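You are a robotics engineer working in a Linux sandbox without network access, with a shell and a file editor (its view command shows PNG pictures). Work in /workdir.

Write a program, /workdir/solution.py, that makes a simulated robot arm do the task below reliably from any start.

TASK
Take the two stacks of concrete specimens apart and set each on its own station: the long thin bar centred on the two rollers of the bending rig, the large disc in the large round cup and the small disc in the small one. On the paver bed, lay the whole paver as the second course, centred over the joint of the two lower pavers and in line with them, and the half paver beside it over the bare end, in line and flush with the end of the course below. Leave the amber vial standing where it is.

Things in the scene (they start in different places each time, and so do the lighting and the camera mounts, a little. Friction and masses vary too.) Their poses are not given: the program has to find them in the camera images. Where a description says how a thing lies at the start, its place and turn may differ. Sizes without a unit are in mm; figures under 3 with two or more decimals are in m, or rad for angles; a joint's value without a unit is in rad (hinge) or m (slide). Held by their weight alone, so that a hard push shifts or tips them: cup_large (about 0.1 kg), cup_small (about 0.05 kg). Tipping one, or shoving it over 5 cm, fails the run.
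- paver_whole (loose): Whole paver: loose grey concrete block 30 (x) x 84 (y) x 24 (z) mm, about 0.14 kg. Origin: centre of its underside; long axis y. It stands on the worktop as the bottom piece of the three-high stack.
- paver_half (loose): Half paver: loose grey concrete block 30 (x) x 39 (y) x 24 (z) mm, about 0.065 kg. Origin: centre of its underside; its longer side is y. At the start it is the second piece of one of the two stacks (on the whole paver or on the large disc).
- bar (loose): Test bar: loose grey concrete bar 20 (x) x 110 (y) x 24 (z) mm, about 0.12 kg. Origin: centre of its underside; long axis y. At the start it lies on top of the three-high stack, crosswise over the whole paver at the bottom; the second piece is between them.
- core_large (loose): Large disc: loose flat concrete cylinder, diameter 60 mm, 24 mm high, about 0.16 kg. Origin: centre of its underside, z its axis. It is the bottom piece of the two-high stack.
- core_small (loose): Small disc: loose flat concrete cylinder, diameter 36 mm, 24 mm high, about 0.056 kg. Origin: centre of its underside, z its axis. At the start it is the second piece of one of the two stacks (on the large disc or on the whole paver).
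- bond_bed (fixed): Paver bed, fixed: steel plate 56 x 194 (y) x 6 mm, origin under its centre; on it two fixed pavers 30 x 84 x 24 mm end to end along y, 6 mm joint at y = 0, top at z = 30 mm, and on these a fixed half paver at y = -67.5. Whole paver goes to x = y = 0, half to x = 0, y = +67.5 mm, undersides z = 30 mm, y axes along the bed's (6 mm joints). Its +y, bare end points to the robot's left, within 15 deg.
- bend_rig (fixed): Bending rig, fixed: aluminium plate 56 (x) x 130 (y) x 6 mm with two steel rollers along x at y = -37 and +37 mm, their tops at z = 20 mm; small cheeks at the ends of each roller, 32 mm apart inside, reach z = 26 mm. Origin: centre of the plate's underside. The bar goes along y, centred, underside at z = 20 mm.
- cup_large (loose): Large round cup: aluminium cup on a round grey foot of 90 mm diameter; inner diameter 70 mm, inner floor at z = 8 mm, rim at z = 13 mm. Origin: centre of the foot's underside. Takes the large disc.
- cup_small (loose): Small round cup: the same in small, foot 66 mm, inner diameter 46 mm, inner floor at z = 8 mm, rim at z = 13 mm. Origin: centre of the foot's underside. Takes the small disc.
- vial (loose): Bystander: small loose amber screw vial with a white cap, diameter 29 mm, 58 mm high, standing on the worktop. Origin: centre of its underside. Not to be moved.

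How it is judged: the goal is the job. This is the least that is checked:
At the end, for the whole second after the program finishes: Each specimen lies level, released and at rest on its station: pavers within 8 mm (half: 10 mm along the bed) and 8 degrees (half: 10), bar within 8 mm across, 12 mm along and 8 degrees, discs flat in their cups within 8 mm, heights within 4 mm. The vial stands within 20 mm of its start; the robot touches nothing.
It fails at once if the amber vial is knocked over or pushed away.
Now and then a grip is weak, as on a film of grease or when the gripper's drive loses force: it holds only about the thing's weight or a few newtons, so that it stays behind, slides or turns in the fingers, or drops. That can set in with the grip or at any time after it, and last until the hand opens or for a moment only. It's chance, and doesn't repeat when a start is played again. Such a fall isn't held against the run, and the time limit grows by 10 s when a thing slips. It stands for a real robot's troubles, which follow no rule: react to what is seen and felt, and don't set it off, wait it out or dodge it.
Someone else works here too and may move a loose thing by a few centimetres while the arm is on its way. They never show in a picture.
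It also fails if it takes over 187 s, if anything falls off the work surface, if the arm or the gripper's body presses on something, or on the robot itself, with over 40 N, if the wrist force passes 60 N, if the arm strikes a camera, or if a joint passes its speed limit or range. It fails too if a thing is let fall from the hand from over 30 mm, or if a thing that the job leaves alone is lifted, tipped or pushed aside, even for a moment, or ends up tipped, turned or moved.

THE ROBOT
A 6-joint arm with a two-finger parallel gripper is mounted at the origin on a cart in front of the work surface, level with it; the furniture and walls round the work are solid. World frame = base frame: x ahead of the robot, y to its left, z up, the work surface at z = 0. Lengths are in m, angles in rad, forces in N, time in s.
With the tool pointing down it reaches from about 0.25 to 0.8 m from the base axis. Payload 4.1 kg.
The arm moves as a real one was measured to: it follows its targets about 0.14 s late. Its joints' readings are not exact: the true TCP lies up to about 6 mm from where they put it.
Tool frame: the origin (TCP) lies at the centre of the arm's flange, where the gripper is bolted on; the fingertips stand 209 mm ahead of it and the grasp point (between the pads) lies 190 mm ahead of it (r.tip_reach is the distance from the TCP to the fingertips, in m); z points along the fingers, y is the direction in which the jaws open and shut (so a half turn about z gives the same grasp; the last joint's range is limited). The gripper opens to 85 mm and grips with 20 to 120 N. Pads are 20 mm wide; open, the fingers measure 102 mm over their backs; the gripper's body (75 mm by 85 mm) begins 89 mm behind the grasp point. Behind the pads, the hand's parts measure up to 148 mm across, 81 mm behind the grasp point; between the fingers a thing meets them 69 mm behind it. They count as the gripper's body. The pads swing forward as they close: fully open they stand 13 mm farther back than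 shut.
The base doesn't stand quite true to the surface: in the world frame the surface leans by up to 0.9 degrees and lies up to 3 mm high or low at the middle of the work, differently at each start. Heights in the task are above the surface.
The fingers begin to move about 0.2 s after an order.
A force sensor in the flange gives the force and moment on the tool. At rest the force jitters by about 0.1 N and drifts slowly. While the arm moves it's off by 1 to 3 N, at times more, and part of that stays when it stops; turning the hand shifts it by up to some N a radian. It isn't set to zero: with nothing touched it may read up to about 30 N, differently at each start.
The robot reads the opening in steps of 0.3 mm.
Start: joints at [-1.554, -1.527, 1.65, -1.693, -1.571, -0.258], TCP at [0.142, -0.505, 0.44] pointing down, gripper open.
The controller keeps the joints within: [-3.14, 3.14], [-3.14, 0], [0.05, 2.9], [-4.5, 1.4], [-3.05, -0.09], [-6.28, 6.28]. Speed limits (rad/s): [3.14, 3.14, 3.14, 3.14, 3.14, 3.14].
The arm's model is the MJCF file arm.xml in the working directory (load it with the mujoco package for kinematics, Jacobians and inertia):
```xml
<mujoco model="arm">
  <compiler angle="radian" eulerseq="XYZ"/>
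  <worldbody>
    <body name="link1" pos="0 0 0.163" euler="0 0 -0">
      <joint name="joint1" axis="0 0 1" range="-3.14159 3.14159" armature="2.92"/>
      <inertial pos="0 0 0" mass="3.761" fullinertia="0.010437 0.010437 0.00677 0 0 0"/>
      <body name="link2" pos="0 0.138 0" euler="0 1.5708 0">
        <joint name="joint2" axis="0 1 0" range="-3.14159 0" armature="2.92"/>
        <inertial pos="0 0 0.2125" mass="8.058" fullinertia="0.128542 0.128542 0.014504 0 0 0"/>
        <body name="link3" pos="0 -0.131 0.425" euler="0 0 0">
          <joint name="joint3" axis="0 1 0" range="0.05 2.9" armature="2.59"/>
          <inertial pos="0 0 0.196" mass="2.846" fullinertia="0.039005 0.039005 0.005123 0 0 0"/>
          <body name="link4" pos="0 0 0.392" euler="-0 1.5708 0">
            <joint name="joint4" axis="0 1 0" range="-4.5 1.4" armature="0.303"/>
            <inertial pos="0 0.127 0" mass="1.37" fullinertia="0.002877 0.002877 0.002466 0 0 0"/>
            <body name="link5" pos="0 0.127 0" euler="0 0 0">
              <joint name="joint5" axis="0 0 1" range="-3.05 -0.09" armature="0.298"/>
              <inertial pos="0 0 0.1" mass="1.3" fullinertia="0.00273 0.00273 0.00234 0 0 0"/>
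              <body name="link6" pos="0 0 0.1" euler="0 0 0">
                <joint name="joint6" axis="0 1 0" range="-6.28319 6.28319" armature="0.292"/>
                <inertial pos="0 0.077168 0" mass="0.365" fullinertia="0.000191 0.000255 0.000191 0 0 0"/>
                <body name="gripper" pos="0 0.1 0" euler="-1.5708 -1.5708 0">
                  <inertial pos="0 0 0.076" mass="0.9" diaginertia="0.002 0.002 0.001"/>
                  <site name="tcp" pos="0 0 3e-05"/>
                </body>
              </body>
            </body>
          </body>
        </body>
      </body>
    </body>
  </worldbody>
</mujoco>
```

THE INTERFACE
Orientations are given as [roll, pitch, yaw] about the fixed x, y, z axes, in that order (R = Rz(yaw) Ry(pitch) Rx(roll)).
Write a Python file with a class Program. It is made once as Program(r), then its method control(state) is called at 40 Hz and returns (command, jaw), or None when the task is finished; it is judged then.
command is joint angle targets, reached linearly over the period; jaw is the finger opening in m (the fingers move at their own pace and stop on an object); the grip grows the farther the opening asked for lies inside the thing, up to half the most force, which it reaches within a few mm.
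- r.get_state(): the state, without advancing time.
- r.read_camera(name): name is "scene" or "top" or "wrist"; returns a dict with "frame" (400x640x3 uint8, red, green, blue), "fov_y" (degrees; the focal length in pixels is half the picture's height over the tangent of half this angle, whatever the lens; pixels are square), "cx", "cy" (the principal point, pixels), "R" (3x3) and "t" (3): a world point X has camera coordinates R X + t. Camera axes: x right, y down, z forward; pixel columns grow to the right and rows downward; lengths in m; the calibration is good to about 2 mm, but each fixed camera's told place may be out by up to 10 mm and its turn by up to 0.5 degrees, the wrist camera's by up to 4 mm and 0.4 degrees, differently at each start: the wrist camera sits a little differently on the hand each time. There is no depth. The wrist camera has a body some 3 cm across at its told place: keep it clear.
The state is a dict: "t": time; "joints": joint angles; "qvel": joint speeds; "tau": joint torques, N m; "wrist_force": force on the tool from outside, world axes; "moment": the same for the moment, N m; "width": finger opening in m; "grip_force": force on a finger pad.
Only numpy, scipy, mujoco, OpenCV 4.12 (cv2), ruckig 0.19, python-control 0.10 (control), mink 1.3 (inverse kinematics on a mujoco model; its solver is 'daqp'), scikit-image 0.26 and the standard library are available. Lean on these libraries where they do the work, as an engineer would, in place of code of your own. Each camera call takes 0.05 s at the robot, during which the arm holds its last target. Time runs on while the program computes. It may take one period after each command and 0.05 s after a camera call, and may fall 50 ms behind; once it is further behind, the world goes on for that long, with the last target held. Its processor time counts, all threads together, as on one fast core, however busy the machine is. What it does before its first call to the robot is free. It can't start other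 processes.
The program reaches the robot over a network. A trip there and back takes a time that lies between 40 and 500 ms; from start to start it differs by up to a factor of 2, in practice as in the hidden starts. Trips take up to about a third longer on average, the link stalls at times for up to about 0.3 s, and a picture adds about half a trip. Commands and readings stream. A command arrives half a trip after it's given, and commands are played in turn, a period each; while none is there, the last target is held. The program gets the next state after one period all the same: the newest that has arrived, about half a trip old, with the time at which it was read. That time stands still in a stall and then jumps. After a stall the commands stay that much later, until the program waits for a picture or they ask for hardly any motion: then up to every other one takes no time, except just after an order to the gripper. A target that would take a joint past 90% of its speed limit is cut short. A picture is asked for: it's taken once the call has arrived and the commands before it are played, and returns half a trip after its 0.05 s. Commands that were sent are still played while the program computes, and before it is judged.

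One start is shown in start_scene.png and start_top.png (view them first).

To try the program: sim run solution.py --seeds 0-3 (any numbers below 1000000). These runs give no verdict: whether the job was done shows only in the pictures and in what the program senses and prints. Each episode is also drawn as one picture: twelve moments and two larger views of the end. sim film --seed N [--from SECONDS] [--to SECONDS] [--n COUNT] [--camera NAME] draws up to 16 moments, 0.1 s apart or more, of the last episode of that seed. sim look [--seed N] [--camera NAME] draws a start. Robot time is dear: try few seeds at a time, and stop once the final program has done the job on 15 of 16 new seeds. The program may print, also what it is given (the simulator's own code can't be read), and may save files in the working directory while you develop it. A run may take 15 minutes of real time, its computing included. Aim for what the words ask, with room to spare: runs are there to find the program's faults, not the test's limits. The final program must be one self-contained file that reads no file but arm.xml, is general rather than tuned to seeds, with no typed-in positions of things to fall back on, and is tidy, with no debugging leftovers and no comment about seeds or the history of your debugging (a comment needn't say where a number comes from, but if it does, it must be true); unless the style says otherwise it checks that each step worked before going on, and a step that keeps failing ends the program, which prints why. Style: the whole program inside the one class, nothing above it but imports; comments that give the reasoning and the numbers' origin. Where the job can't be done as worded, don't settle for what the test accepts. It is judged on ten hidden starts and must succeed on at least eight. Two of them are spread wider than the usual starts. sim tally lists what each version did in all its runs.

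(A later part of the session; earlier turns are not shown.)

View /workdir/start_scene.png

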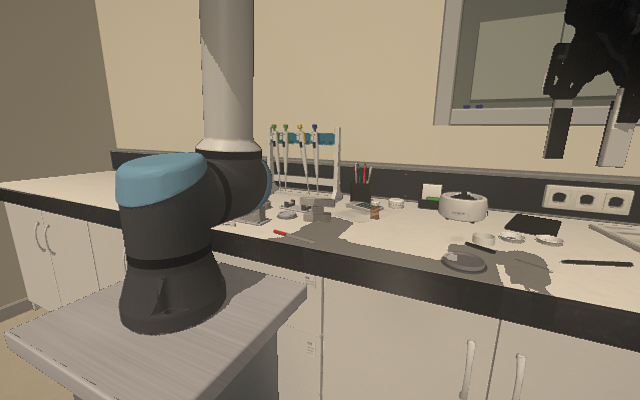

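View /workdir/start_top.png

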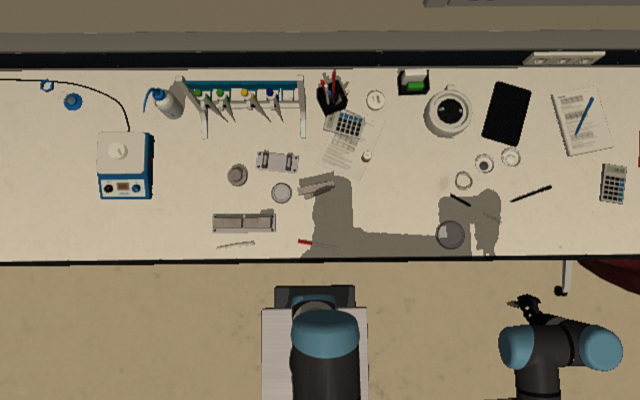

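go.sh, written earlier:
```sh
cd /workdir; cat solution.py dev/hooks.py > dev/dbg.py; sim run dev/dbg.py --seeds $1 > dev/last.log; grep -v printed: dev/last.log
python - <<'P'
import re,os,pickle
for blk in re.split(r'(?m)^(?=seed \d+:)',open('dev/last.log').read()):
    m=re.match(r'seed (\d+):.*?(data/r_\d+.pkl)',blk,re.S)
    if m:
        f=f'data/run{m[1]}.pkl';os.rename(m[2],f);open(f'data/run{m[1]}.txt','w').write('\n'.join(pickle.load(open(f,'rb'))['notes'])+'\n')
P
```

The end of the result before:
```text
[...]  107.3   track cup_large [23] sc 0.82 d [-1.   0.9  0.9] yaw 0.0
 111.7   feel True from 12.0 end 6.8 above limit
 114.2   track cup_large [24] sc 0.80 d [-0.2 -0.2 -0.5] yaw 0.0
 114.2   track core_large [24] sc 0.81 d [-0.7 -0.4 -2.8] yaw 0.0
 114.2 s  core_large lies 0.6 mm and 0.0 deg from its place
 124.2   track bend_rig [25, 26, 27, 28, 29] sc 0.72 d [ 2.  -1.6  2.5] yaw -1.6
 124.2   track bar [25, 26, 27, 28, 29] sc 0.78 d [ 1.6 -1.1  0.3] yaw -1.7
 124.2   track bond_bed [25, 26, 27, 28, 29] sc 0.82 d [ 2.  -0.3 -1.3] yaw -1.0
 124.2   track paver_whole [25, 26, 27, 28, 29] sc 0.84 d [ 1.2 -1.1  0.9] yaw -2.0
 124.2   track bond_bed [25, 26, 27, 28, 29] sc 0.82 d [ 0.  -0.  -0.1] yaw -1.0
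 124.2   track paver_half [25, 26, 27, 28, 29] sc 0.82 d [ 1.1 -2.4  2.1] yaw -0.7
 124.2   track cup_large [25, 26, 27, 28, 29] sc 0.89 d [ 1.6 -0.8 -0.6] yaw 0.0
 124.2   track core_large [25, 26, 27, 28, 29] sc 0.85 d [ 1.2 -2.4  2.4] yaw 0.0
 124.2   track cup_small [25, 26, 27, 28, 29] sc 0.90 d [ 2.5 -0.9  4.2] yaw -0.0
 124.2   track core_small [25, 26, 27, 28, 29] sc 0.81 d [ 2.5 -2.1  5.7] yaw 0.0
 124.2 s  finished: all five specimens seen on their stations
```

```bash
cd /workdir; grep -o 'bond_bed \[[^]]*\]' data/run*.txt | sort -k2 | awk '{print}' | head -8
```

View /workdir/pics/film_80_410.png

```text
data/run120.txt:bond_bed [ 341. -260.    2.]
data/run11.txt:bond_bed [ 405. -194.    1.]
data/run118.txt:bond_bed [ 417. -106.    1.]
data/run15.txt:bond_bed [ 420. -167.   -1.]
data/run8.txt:bond_bed [ 425. -201.    4.]
data/run2.txt:bond_bed [ 458. -232.   -0.]
data/run7.txt:bond_bed [ 544. -112.    4.]
data/run4.txt:bond_bed [ 555. -153.    6.]
```

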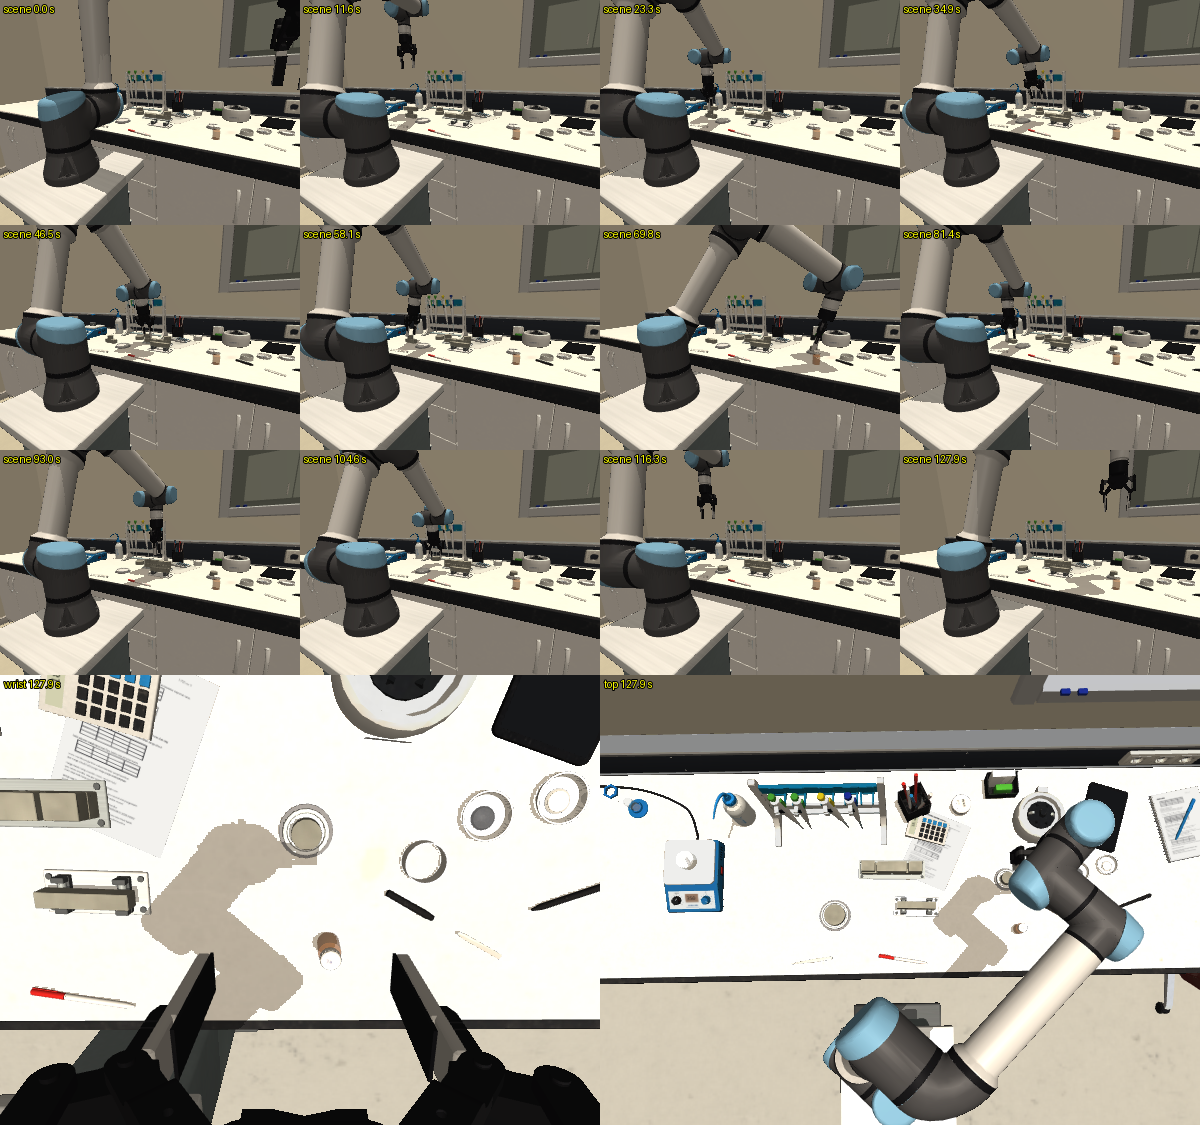

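```bash
cd /workdir; cat > dev/flip.py <<'E'

Base2=Program
class Program(Base2):
    """Test only: lengthwise hold, turned round at the bed; stops after the half paver."""
    def holds(s,name,pose):
        h=super().holds(name,pose)
        return h[-1:] if name=='paver_half' else h
    def crowding(s,p,yaw):
        return super().crowding(p,yaw)+(0.01*(yaw<0) if s.held and s.held[0]=='paver_half' else 0)
    def next_specimen(s):
        if 'paver_half' in s.done:raise s.Failed('test over, yaw %.0f'%np.degrees(s.hand[5]))
        return super().next_specimen()
E
bash dev/go.sh 118 dev/flip.py; tail -9 data/run118.txt
```

```text
seed 118: ran (51.53 s, 4.16 s of it while the program computed)
  peaks (forces smoothed over 0.04 s; joint_speed as a share of its limit): {'wrist_N': 14.7, 'joint_speed': 0.46}
      29.9 s  bar lies 0.3 mm and 0.1 deg from its place
      50.0 s  paver_half lies 0.1 mm and 0.2 deg from its place
      50.0 s  giving up: test over, yaw 83
    data/r_80435303.pkl
seed 118 drawn, picture: /workdir/pics/film_81_118.png
1 run
  32.2   track paver_half [9] sc 0.38 d [ 20.7 -43.6   0.2] yaw 92.1
  33.8   track paver_half [9, 10] sc 0.76 d [ 2.   1.  -0.3] yaw 7.7
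  37.3   feel False from 5.0 end 0.0 above limit
  44.9   track bond_bed [11] sc 0.86 d [ 0.8 -0.2 -1.7] yaw -6.9
  47.8   feel True from 12.0 end 8.6 above limit
  50.0   track bond_bed [12] sc 0.84 d [-0.5 -0.1 -0.3] yaw -6.9
  50.0   track paver_half [12] sc 0.78 d [-0.5 -0.2 -0.5] yaw 172.9
  50.0 s  paver_half lies 0.1 mm and 0.2 deg from its place
  50.0 s  giving up: test over, yaw 83
```

```bash
cd /workdir; cp solution.py dev/v4.py; md5sum solution.py; sim run solution.py --seeds 500-503 | tee dev/fin1.log
```

```text
d92d8d847ed2da55719bfdcaaafb0337  solution.py
seed 500: ran (119.24 s, 7.01 s of it while the program computed)
  peaks (forces smoothed over 0.04 s; joint_speed as a share of its limit): {'wrist_N': 17.44, 'joint_speed': 0.54}; upsets: ['cup_large was moved 22 mm at 24.1 s']
  printed:
      30.6 s  bar lies 0.7 mm and 0.3 deg from its place
      48.5 s  paver_half lies 0.7 mm and 0.3 deg from its place
      67.3 s  core_small lies 0.4 mm and 0.0 deg from its place
      86.4 s  paver_whole lies 1.6 mm and 0.0 deg from its place
      99.2 s  cup_large has moved
     106.8 s  core_large lies 0.4 mm and 0.0 deg from its place
     116.0 s  finished: all five specimens seen on their stations
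seed 501: ran (126.82 s, 7.48 s of it while the program computed)
  peaks (forces smoothed over 0.04 s; joint_speed as a share of its limit): {'wrist_N': 17.07, 'joint_speed': 0.41}
  printed:
      30.1 s  bar lies 0.3 mm and 0.3 deg from its place
      48.5 s  paver_half lies 0.7 mm and 0.4 deg from its place
      65.0 s  core_small lies 2.1 mm and 0.0 deg from its place
      74.3 s  paver_whole: it slipped out of the fingers
      94.5 s  paver_whole lies 1.0 mm and 0.0 deg from its place
     114.1 s  core_large lies 1.2 mm and 0.0 deg from its place
     123.5 s  finished: all five specimens seen on their stations
seed 502: ran (111.77 s, 7.02 s of it while the program computed)
  peaks (forces smoothed over 0.04 s; joint_speed as a share of its limit): {'wrist_N': 14.52, 'joint_speed': 0.68}; upsets: ['cup_large was moved 20 mm at 17.6 s']
  printed:
      28.2 s  bar lies 0.5 mm and 1.2 deg from its place
      42.8 s  paver_half lies 1.4 mm and 1.0 deg from its place
      60.4 s  core_small lies 0.7 mm and 0.0 deg from its place
      78.3 s  paver_whole lies 0.1 mm and 0.3 deg from its place
      92.5 s  cup_large has moved
      99.6 s  core_large lies 0.4 mm and 0.0 deg from its place
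     108.8 s  finished: all five specimens seen on their stations
seed 503: ran (118.24 s, 7.2 s of it while the program computed)
  peaks (forces smoothed over 0.04 s; joint_speed as a share of its limit): {'wrist_N': 24.48, 'joint_speed': 0.54}
  printed:
      30.9 s  bar lies 0.4 mm and 0.3 deg from its place
      49.2 s  paver_half lies 0.8 mm and 0.2 deg from its place
      67.6 s  core_small lies 1.9 mm and 0.0 deg from its place
      87.7 s  paver_whole lies 1.0 mm and 0.4 deg from its place
     101.5 s  core_large: it slipped out of the fingers
     105.4 s  core_large lies 0.4 mm and 0.0 deg from its place
     115.0 s  finished: all five specimens seen on their stations
seed 500 drawn, picture: /workdir/pics/film_85_500.png
seed 501 drawn, picture: /workdir/pics/film_85_501.png
seed 502 drawn, picture: /workdir/pics/film_85_502.png
seed 503 drawn, picture: /workdir/pics/film_85_503.png
4 run
```

```bash
cd /workdir; sim run solution.py --seeds 504-507 | tee dev/fin2.log; cat > dev/ends.py <<'E'
import cv2,numpy as np,glob,sys
S=range(int(sys.argv[1]),int(sys.argv[2])+1)
cv2.imwrite('m.png',np.vstack([cv2.imread(glob.glob(f'pics/film_*_{s}.png')[0])[675:1025] for s in S]))
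E
python dev/ends.py 500 503
```

View /workdir/m.png

```text
seed 504: ran (130.56 s, 6.83 s of it while the program computed)
  peaks (forces smoothed over 0.04 s; joint_speed as a share of its limit): {'wrist_N': 14.49, 'joint_speed': 0.55}
  printed:
      33.1 s  bar lies 0.6 mm and 0.7 deg from its place
      54.4 s  paver_half lies 0.3 mm and 0.2 deg from its place
      73.7 s  core_small lies 0.4 mm and 0.0 deg from its place
      94.5 s  paver_whole lies 0.5 mm and 0.1 deg from its place
     116.7 s  core_large lies 0.3 mm and 0.0 deg from its place
     127.3 s  finished: all five specimens seen on their stations
seed 505: stopped at 16.54 s: the arm or the gripper's body pressed on something with over 40 N (gripper body/arm wrist3 on pipette_stand_c22) (16.54 s, 3.35 s of it while the program computed)
  peaks (forces smoothed over 0.04 s; joint_speed as a share of its limit): {'wrist_N': 38.71, 'joint_speed': 0.36}
seed 506: ran (129.52 s, 7.25 s of it while the program computed)
  peaks (forces smoothed over 0.04 s; joint_speed as a share of its limit): {'wrist_N': 15.03, 'joint_speed': 0.67}; upsets: ['cup_large was moved 34 mm at 15.2 s']
  printed:
      33.9 s  bar lies 0.1 mm and 0.0 deg from its place
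      53.4 s  paver_half lies 0.4 mm and 0.2 deg from its place
      72.4 s  core_small lies 1.2 mm and 0.0 deg from its place
      92.8 s  paver_whole lies 0.5 mm and 0.1 deg from its place
     107.1 s  cup_large has moved
     115.9 s  core_large lies 0.2 mm and 0.0 deg from its place
     126.1 s  finished: all five specimens seen on their stations
seed 507: ran (122.0 s, 7.58 s of it while the program computed)
  peaks (forces smoothed over 0.04 s; joint_speed as a share of its limit): {'wrist_N': 17.17, 'joint_speed': 0.45}
  printed:
      29.5 s  bar lies 0.6 mm and 0.2 deg from its place
      48.4 s  paver_half lies 0.2 mm and 0.1 deg from its place
      67.0 s  core_small lies 2.1 mm and 0.0 deg from its place
      85.9 s  paver_whole: not set down truly
      89.0 s  paver_whole lies 0.6 mm and 0.1 deg from its place
     109.7 s  core_large lies 0.3 mm and 0.0 deg from its place
     118.6 s  finished: all five specimens seen on their stations
seed 504 drawn, picture: /workdir/pics/film_89_504.png
seed 505 drawn, picture: /workdir/pics/film_89_505.png
seed 506 drawn, picture: /workdir/pics/film_89_506.png
seed 507 drawn, picture: /workdir/pics/film_89_507.png
4 run
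```

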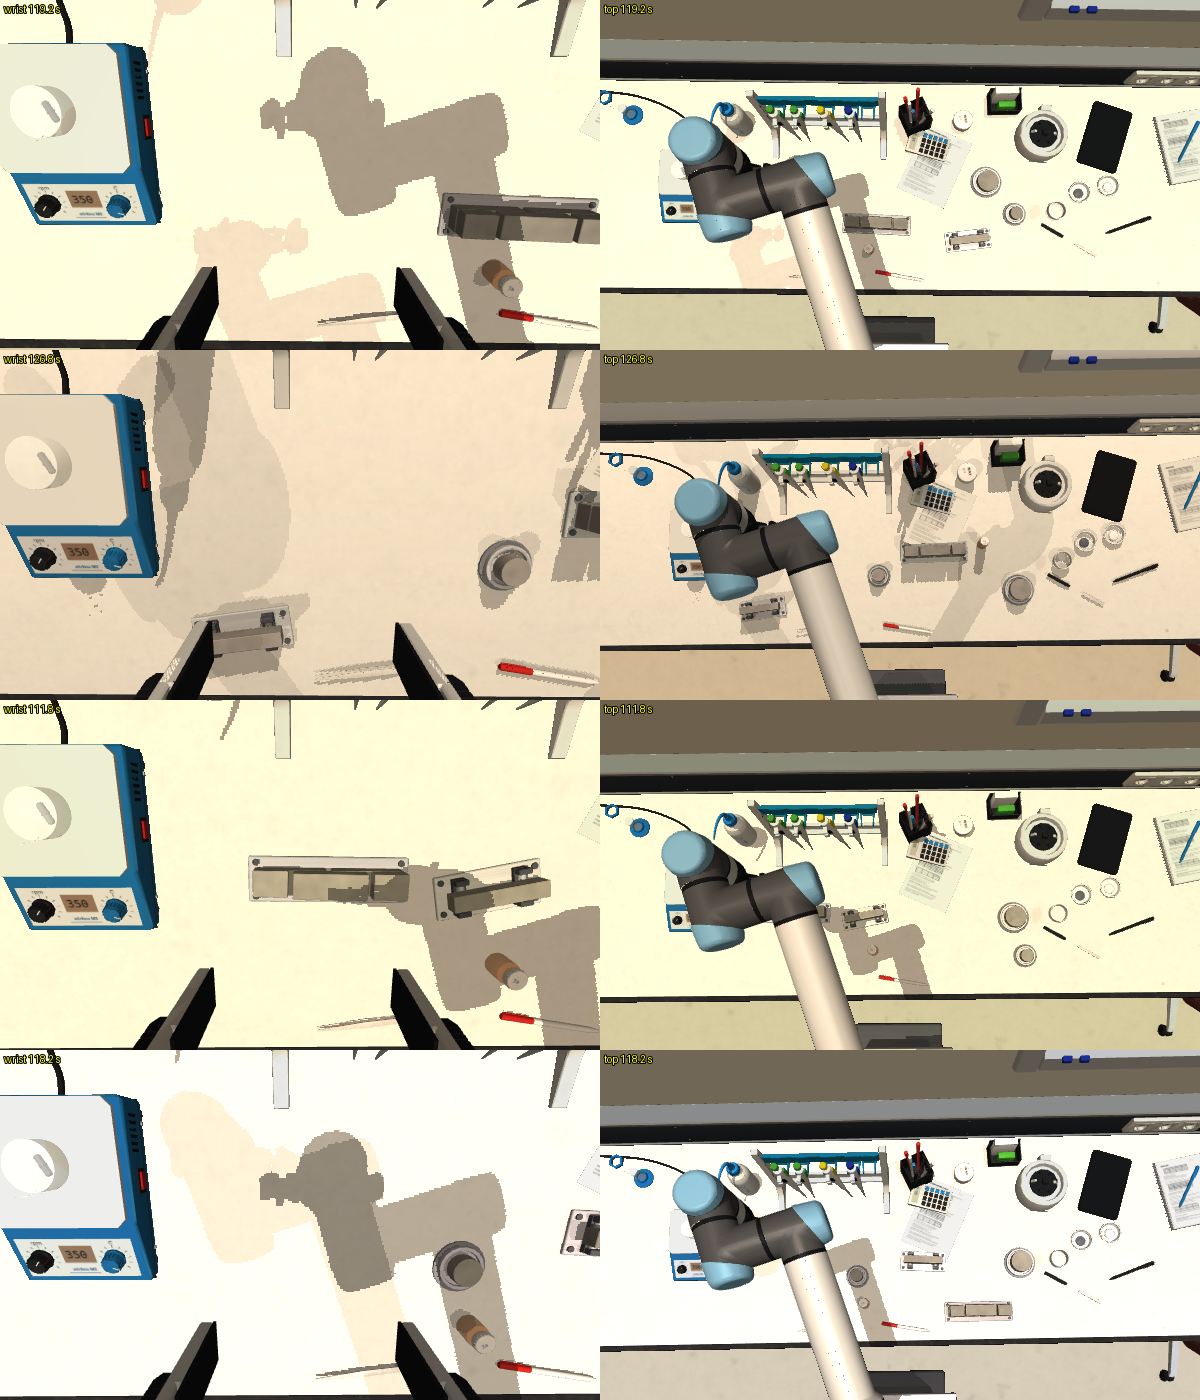

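View /workdir/pics/film_89_505.png

```bash
cd /workdir; cat > dev/stop.py <<'E'

Base2=Program
class Program(Base2):
    """Test only: survey, then photograph the back of the bench."""
    def deliver_all(s,lost=None):
        for h in ([.52,.34,.15,-.45,0,np.pi/2],[.52,.18,.15,-.45,0,np.pi/2],[.52,.0,.15,-.45,0,np.pi/2],[.5,.05,.35,-.3,0,np.pi/2],[.5,.3,.35,-.3,0,np.pi/2]):
            h[3]=0;s.tt=1
            h=[h[0]+.06,h[1],h[2]+.1,0,0,0]
            yield from s.travel(h);yield from s.look()
        for y in (.4,.2,0):
            yield from s.travel([.56,y,.2,.8,0,-np.pi/2]);yield from s.look()
        raise s.Failed('test')
E
bash dev/go.sh 505 dev/stop.py; head -1 data/run505.txt;  python -c "
import pickle,cv2,numpy as np
P=pickle.load(open('data/run505.pkl','rb'))['pics']
f=[p.frame[...,::-1] for p in P[5:13]]
cv2.imwrite('m.png',np.vstack([np.hstack(f[i:i+2]) for i in range(0,8,2)]))"
```

View /workdir/m.png

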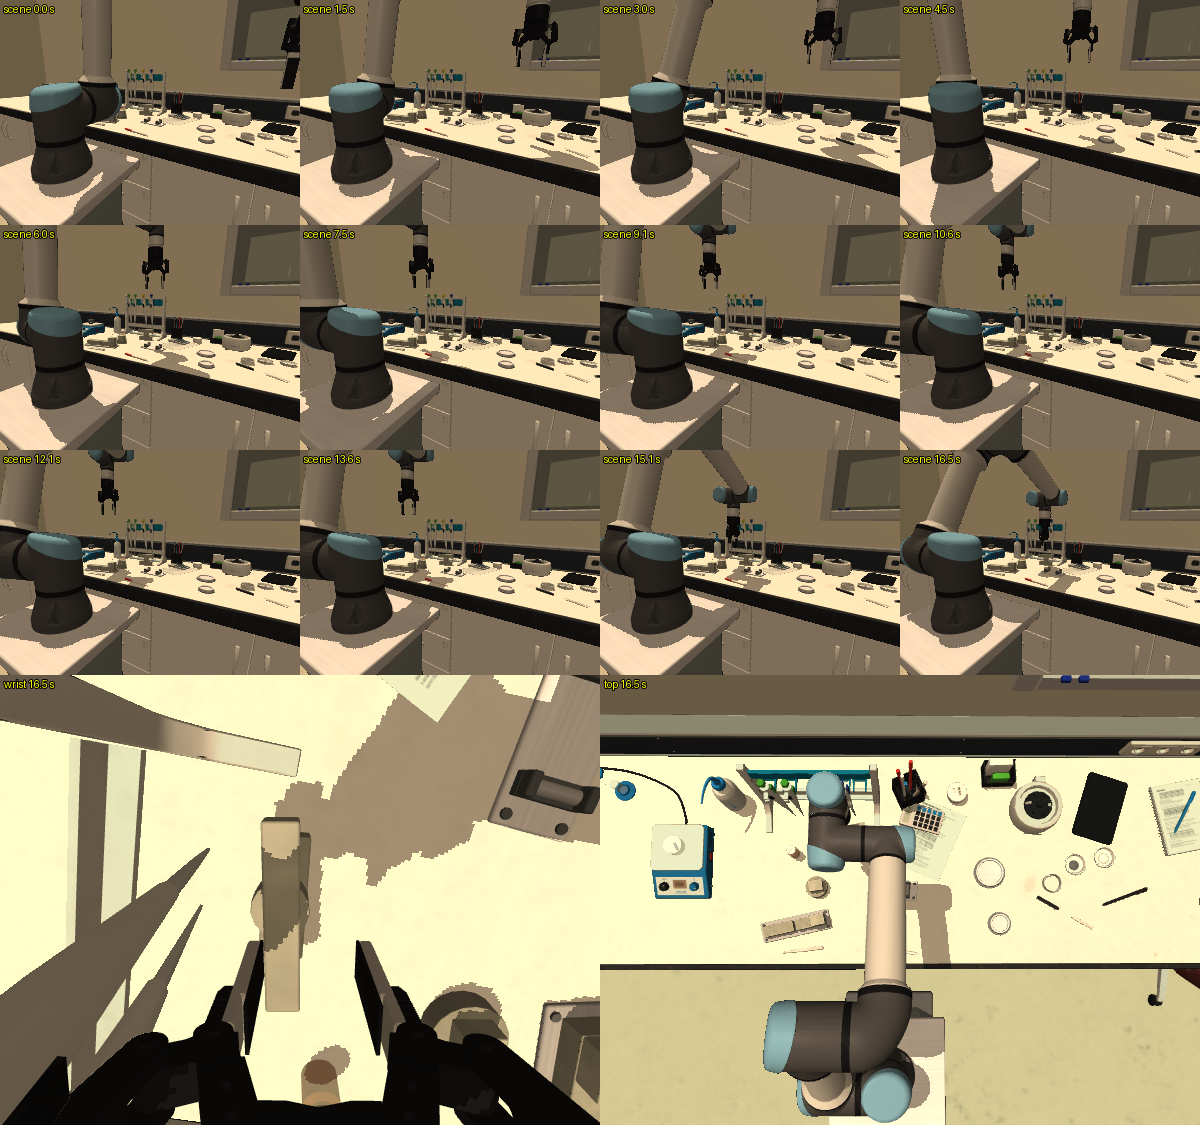

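```text
seed 505: ran (30.64 s, 3.11 s of it while the program computed)
  peaks (forces smoothed over 0.04 s; joint_speed as a share of its limit): {'wrist_N': 1.48, 'joint_speed': 0.56}
      29.0 s  giving up: test
    data/r_68317724.pkl
seed 505 drawn, picture: /workdir/pics/film_90_505.png
1 run
survey 2.9s floor [ 0.0044  0.0008 -0.0121] mount [ 2.5 -0.7 -1. ] bond_bed [407. 258.   1.] 0.80 cup_large [ 561. -293.    9.] 0.94 cup_small [ 415. -319.    9.] 0.86 bend_rig [511. -20.   5.] 0.80 core_large [516. 200.   1.] 0.81 bar [670. 116.  52.] 0.77 paver_whole [670. 116.   4.] 0.73 paver_half [517. 200.  25.] 0.80 core_small [670. 116.  28.] 0.00 vial [616. 266.   3.] 0.61
```

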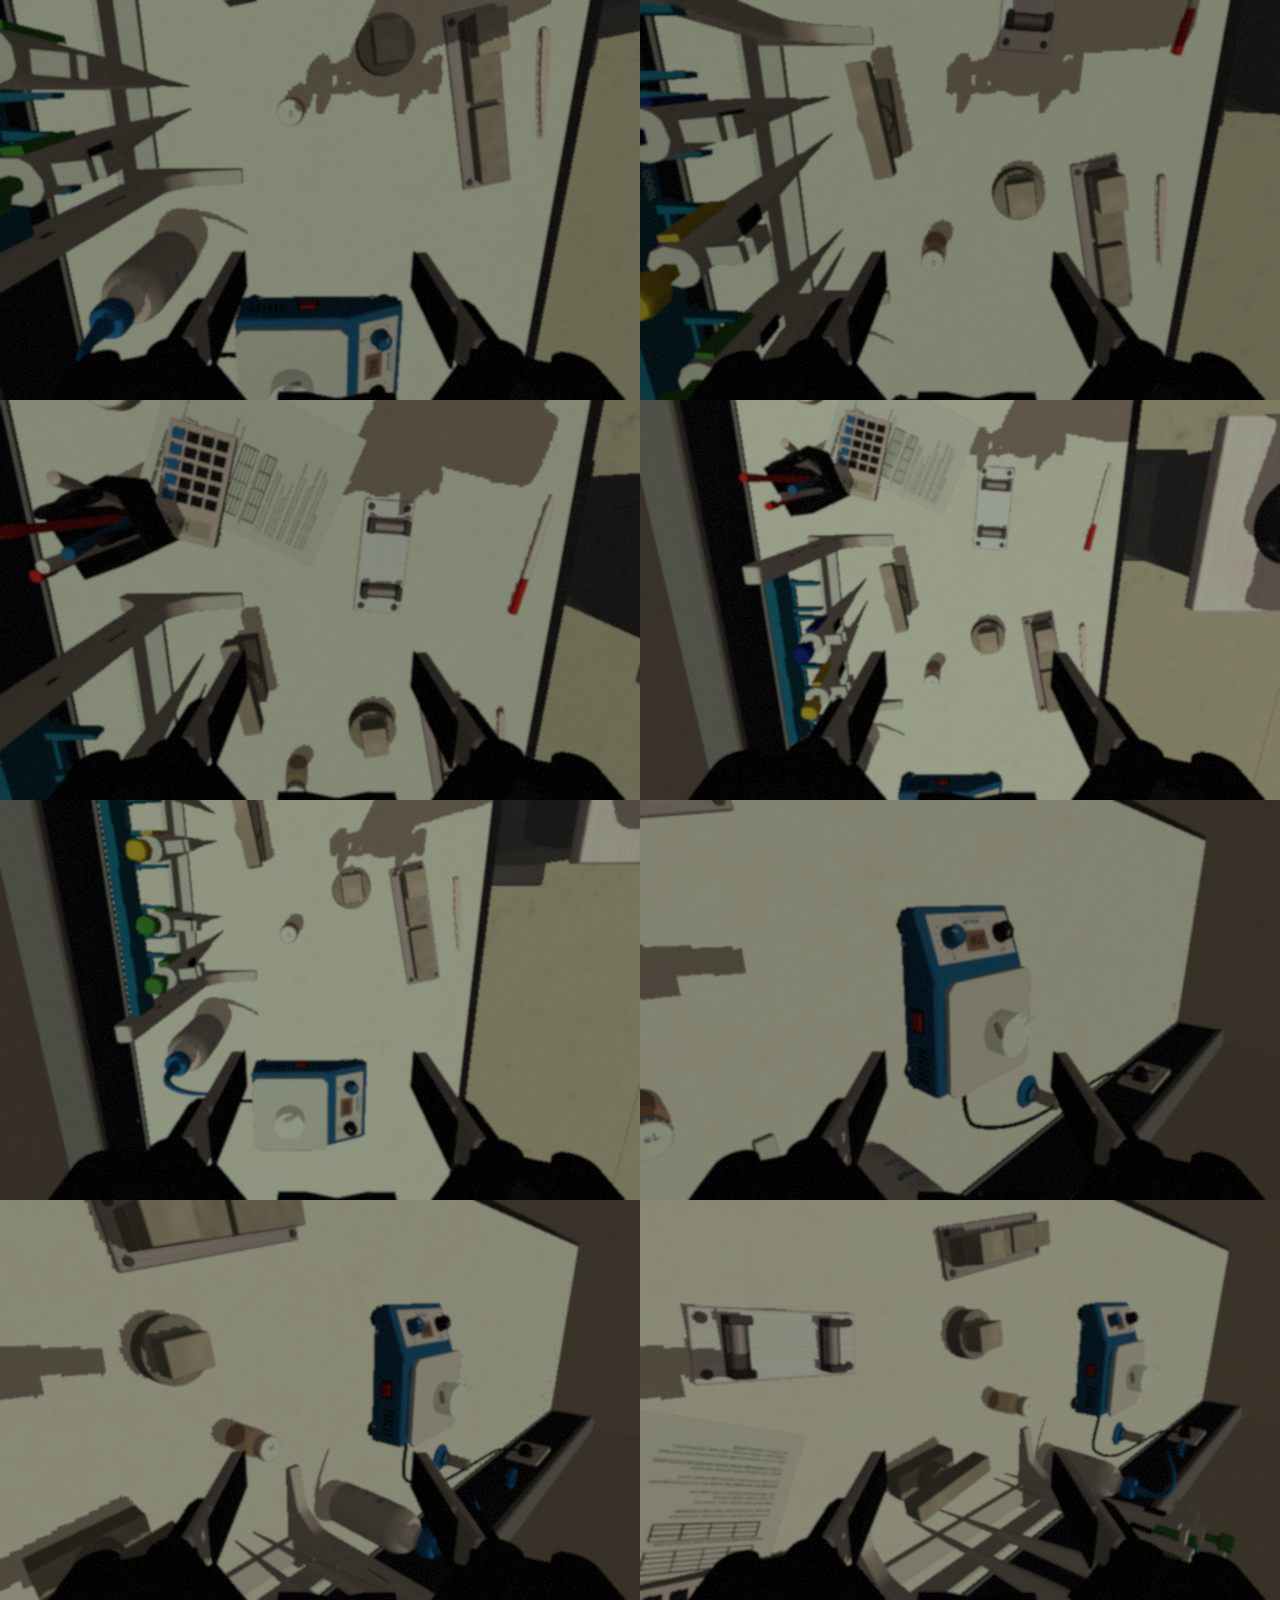

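```bash
cd /workdir; cat > dev/t21.py <<'E'
import pickle,numpy as np,cv2
P=pickle.load(open('data/run505.pkl','rb'))['pics']
def ray(p,uv): d=np.linalg.inv(p.K@p.R)@np.r_[uv,1];return p.centre,d/np.linalg.norm(d)
def tri(*o):
    A=0;b=0
    for i,uv in o:
        c,d=ray(P[i],uv);M=np.eye(3)-np.outer(d,d);A=A+M;b=b+M@c
    return np.linalg.solve(A,b).round(3)
print('yellow top',tri((9,(137,49)),(8,(170,312))),tri((9,(137,49)),(6,(5,295))))
print('blue top',tri((8,(163,253)),(6,(0,105))))
print('tips',tri((6,(190,97)),(8,(228,178))),tri((6,(192,133)),(9,(215,42))),tri((5,(190,85)),(9,(211,136))))
# profile through the yellow pipette: project a grid at its y
f=[]
for i in (5,6,8,9):
    p=P[i];im=np.ascontiguousarray(p.frame[...,::-1]);im=cv2.resize(cv2.convertScaleAbs(im,alpha=1.7),None,fx=3,fy=3)
    for x in(.68,.70,.72,.74):
        for y in ((.28,) if i in(5,) else (.10,.17)):
            pts=np.array([[x,y,z] for z in np.arange(0,.34,.05)]);u=(pts-p.centre)@(p.K@p.R).T;u=u[:,:2]/u[:,2:]*3
            cv2.polylines(im,[np.int32(u)],False,(0,0,255) if x==.72 else (0,160,0),1)
            for q in u:cv2.circle(im,tuple(int(a) for a in q),3,(255,0,0),-1)
    f.append(im[:1100,:800])
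cv2.imwrite('m.png',np.vstack([np.hstack(f[:2]),np.hstack(f[2:])]))
E
python dev/t21.py
```

View /workdir/m.png

```text
yellow top [0.715 0.177 0.304] [0.717 0.176 0.297]
blue top [0.706 0.104 0.303]
tips [0.715 0.095 0.036] [0.723 0.134 0.018] [0.67  0.253 0.217]
```

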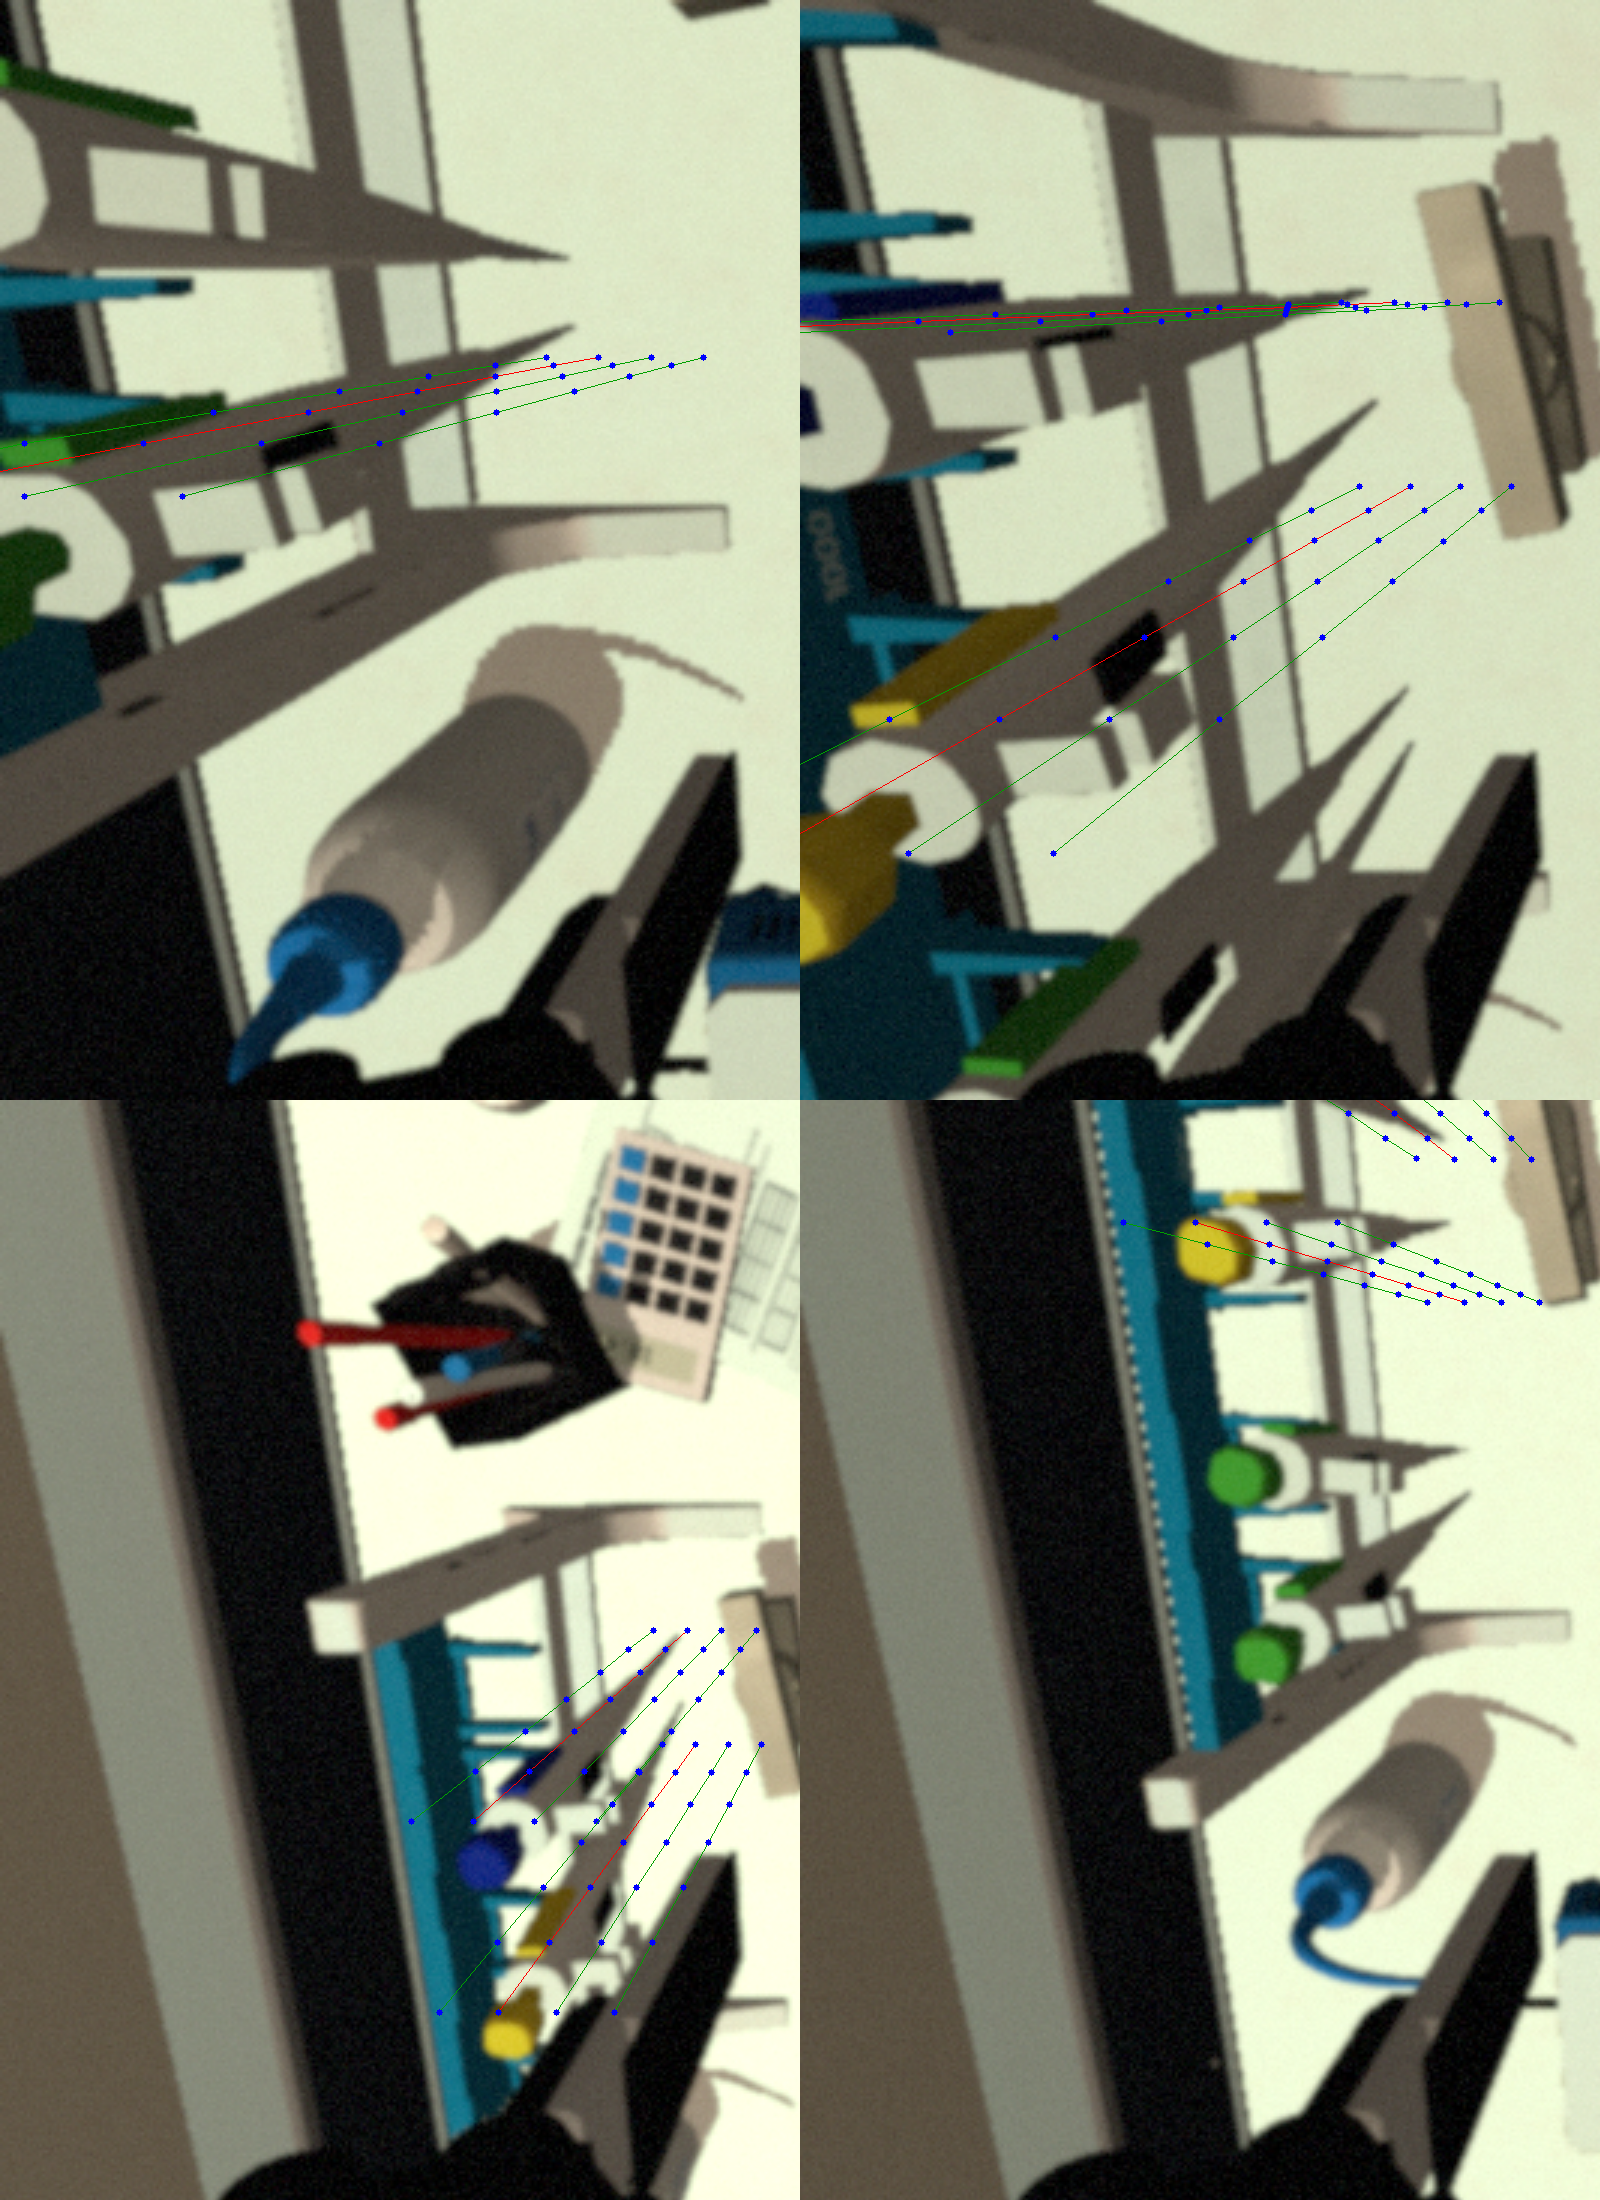

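```bash
cd /workdir; head -3 dev/looks.txt; time (for s in $(seq 600 743); do sim look --seed $s --camera top; done > dev/looks2.txt); python - <<'E'
import cv2,numpy as np
F=[l.split()[-1] for l in open('/workdir/dev/looks2.txt')]
im=cv2.imread(F[0]);print(im.shape,len(F));cv2.imwrite('/workdir/m.png',im)
E
```

View /workdir/m.png

```text
/workdir/pics/look_11.png
/workdir/pics/look_12.png
/workdir/pics/look_13.png
(400, 640, 3) 144

real	5m36.396s
user	0m4.382s
sys	0m1.239s
```

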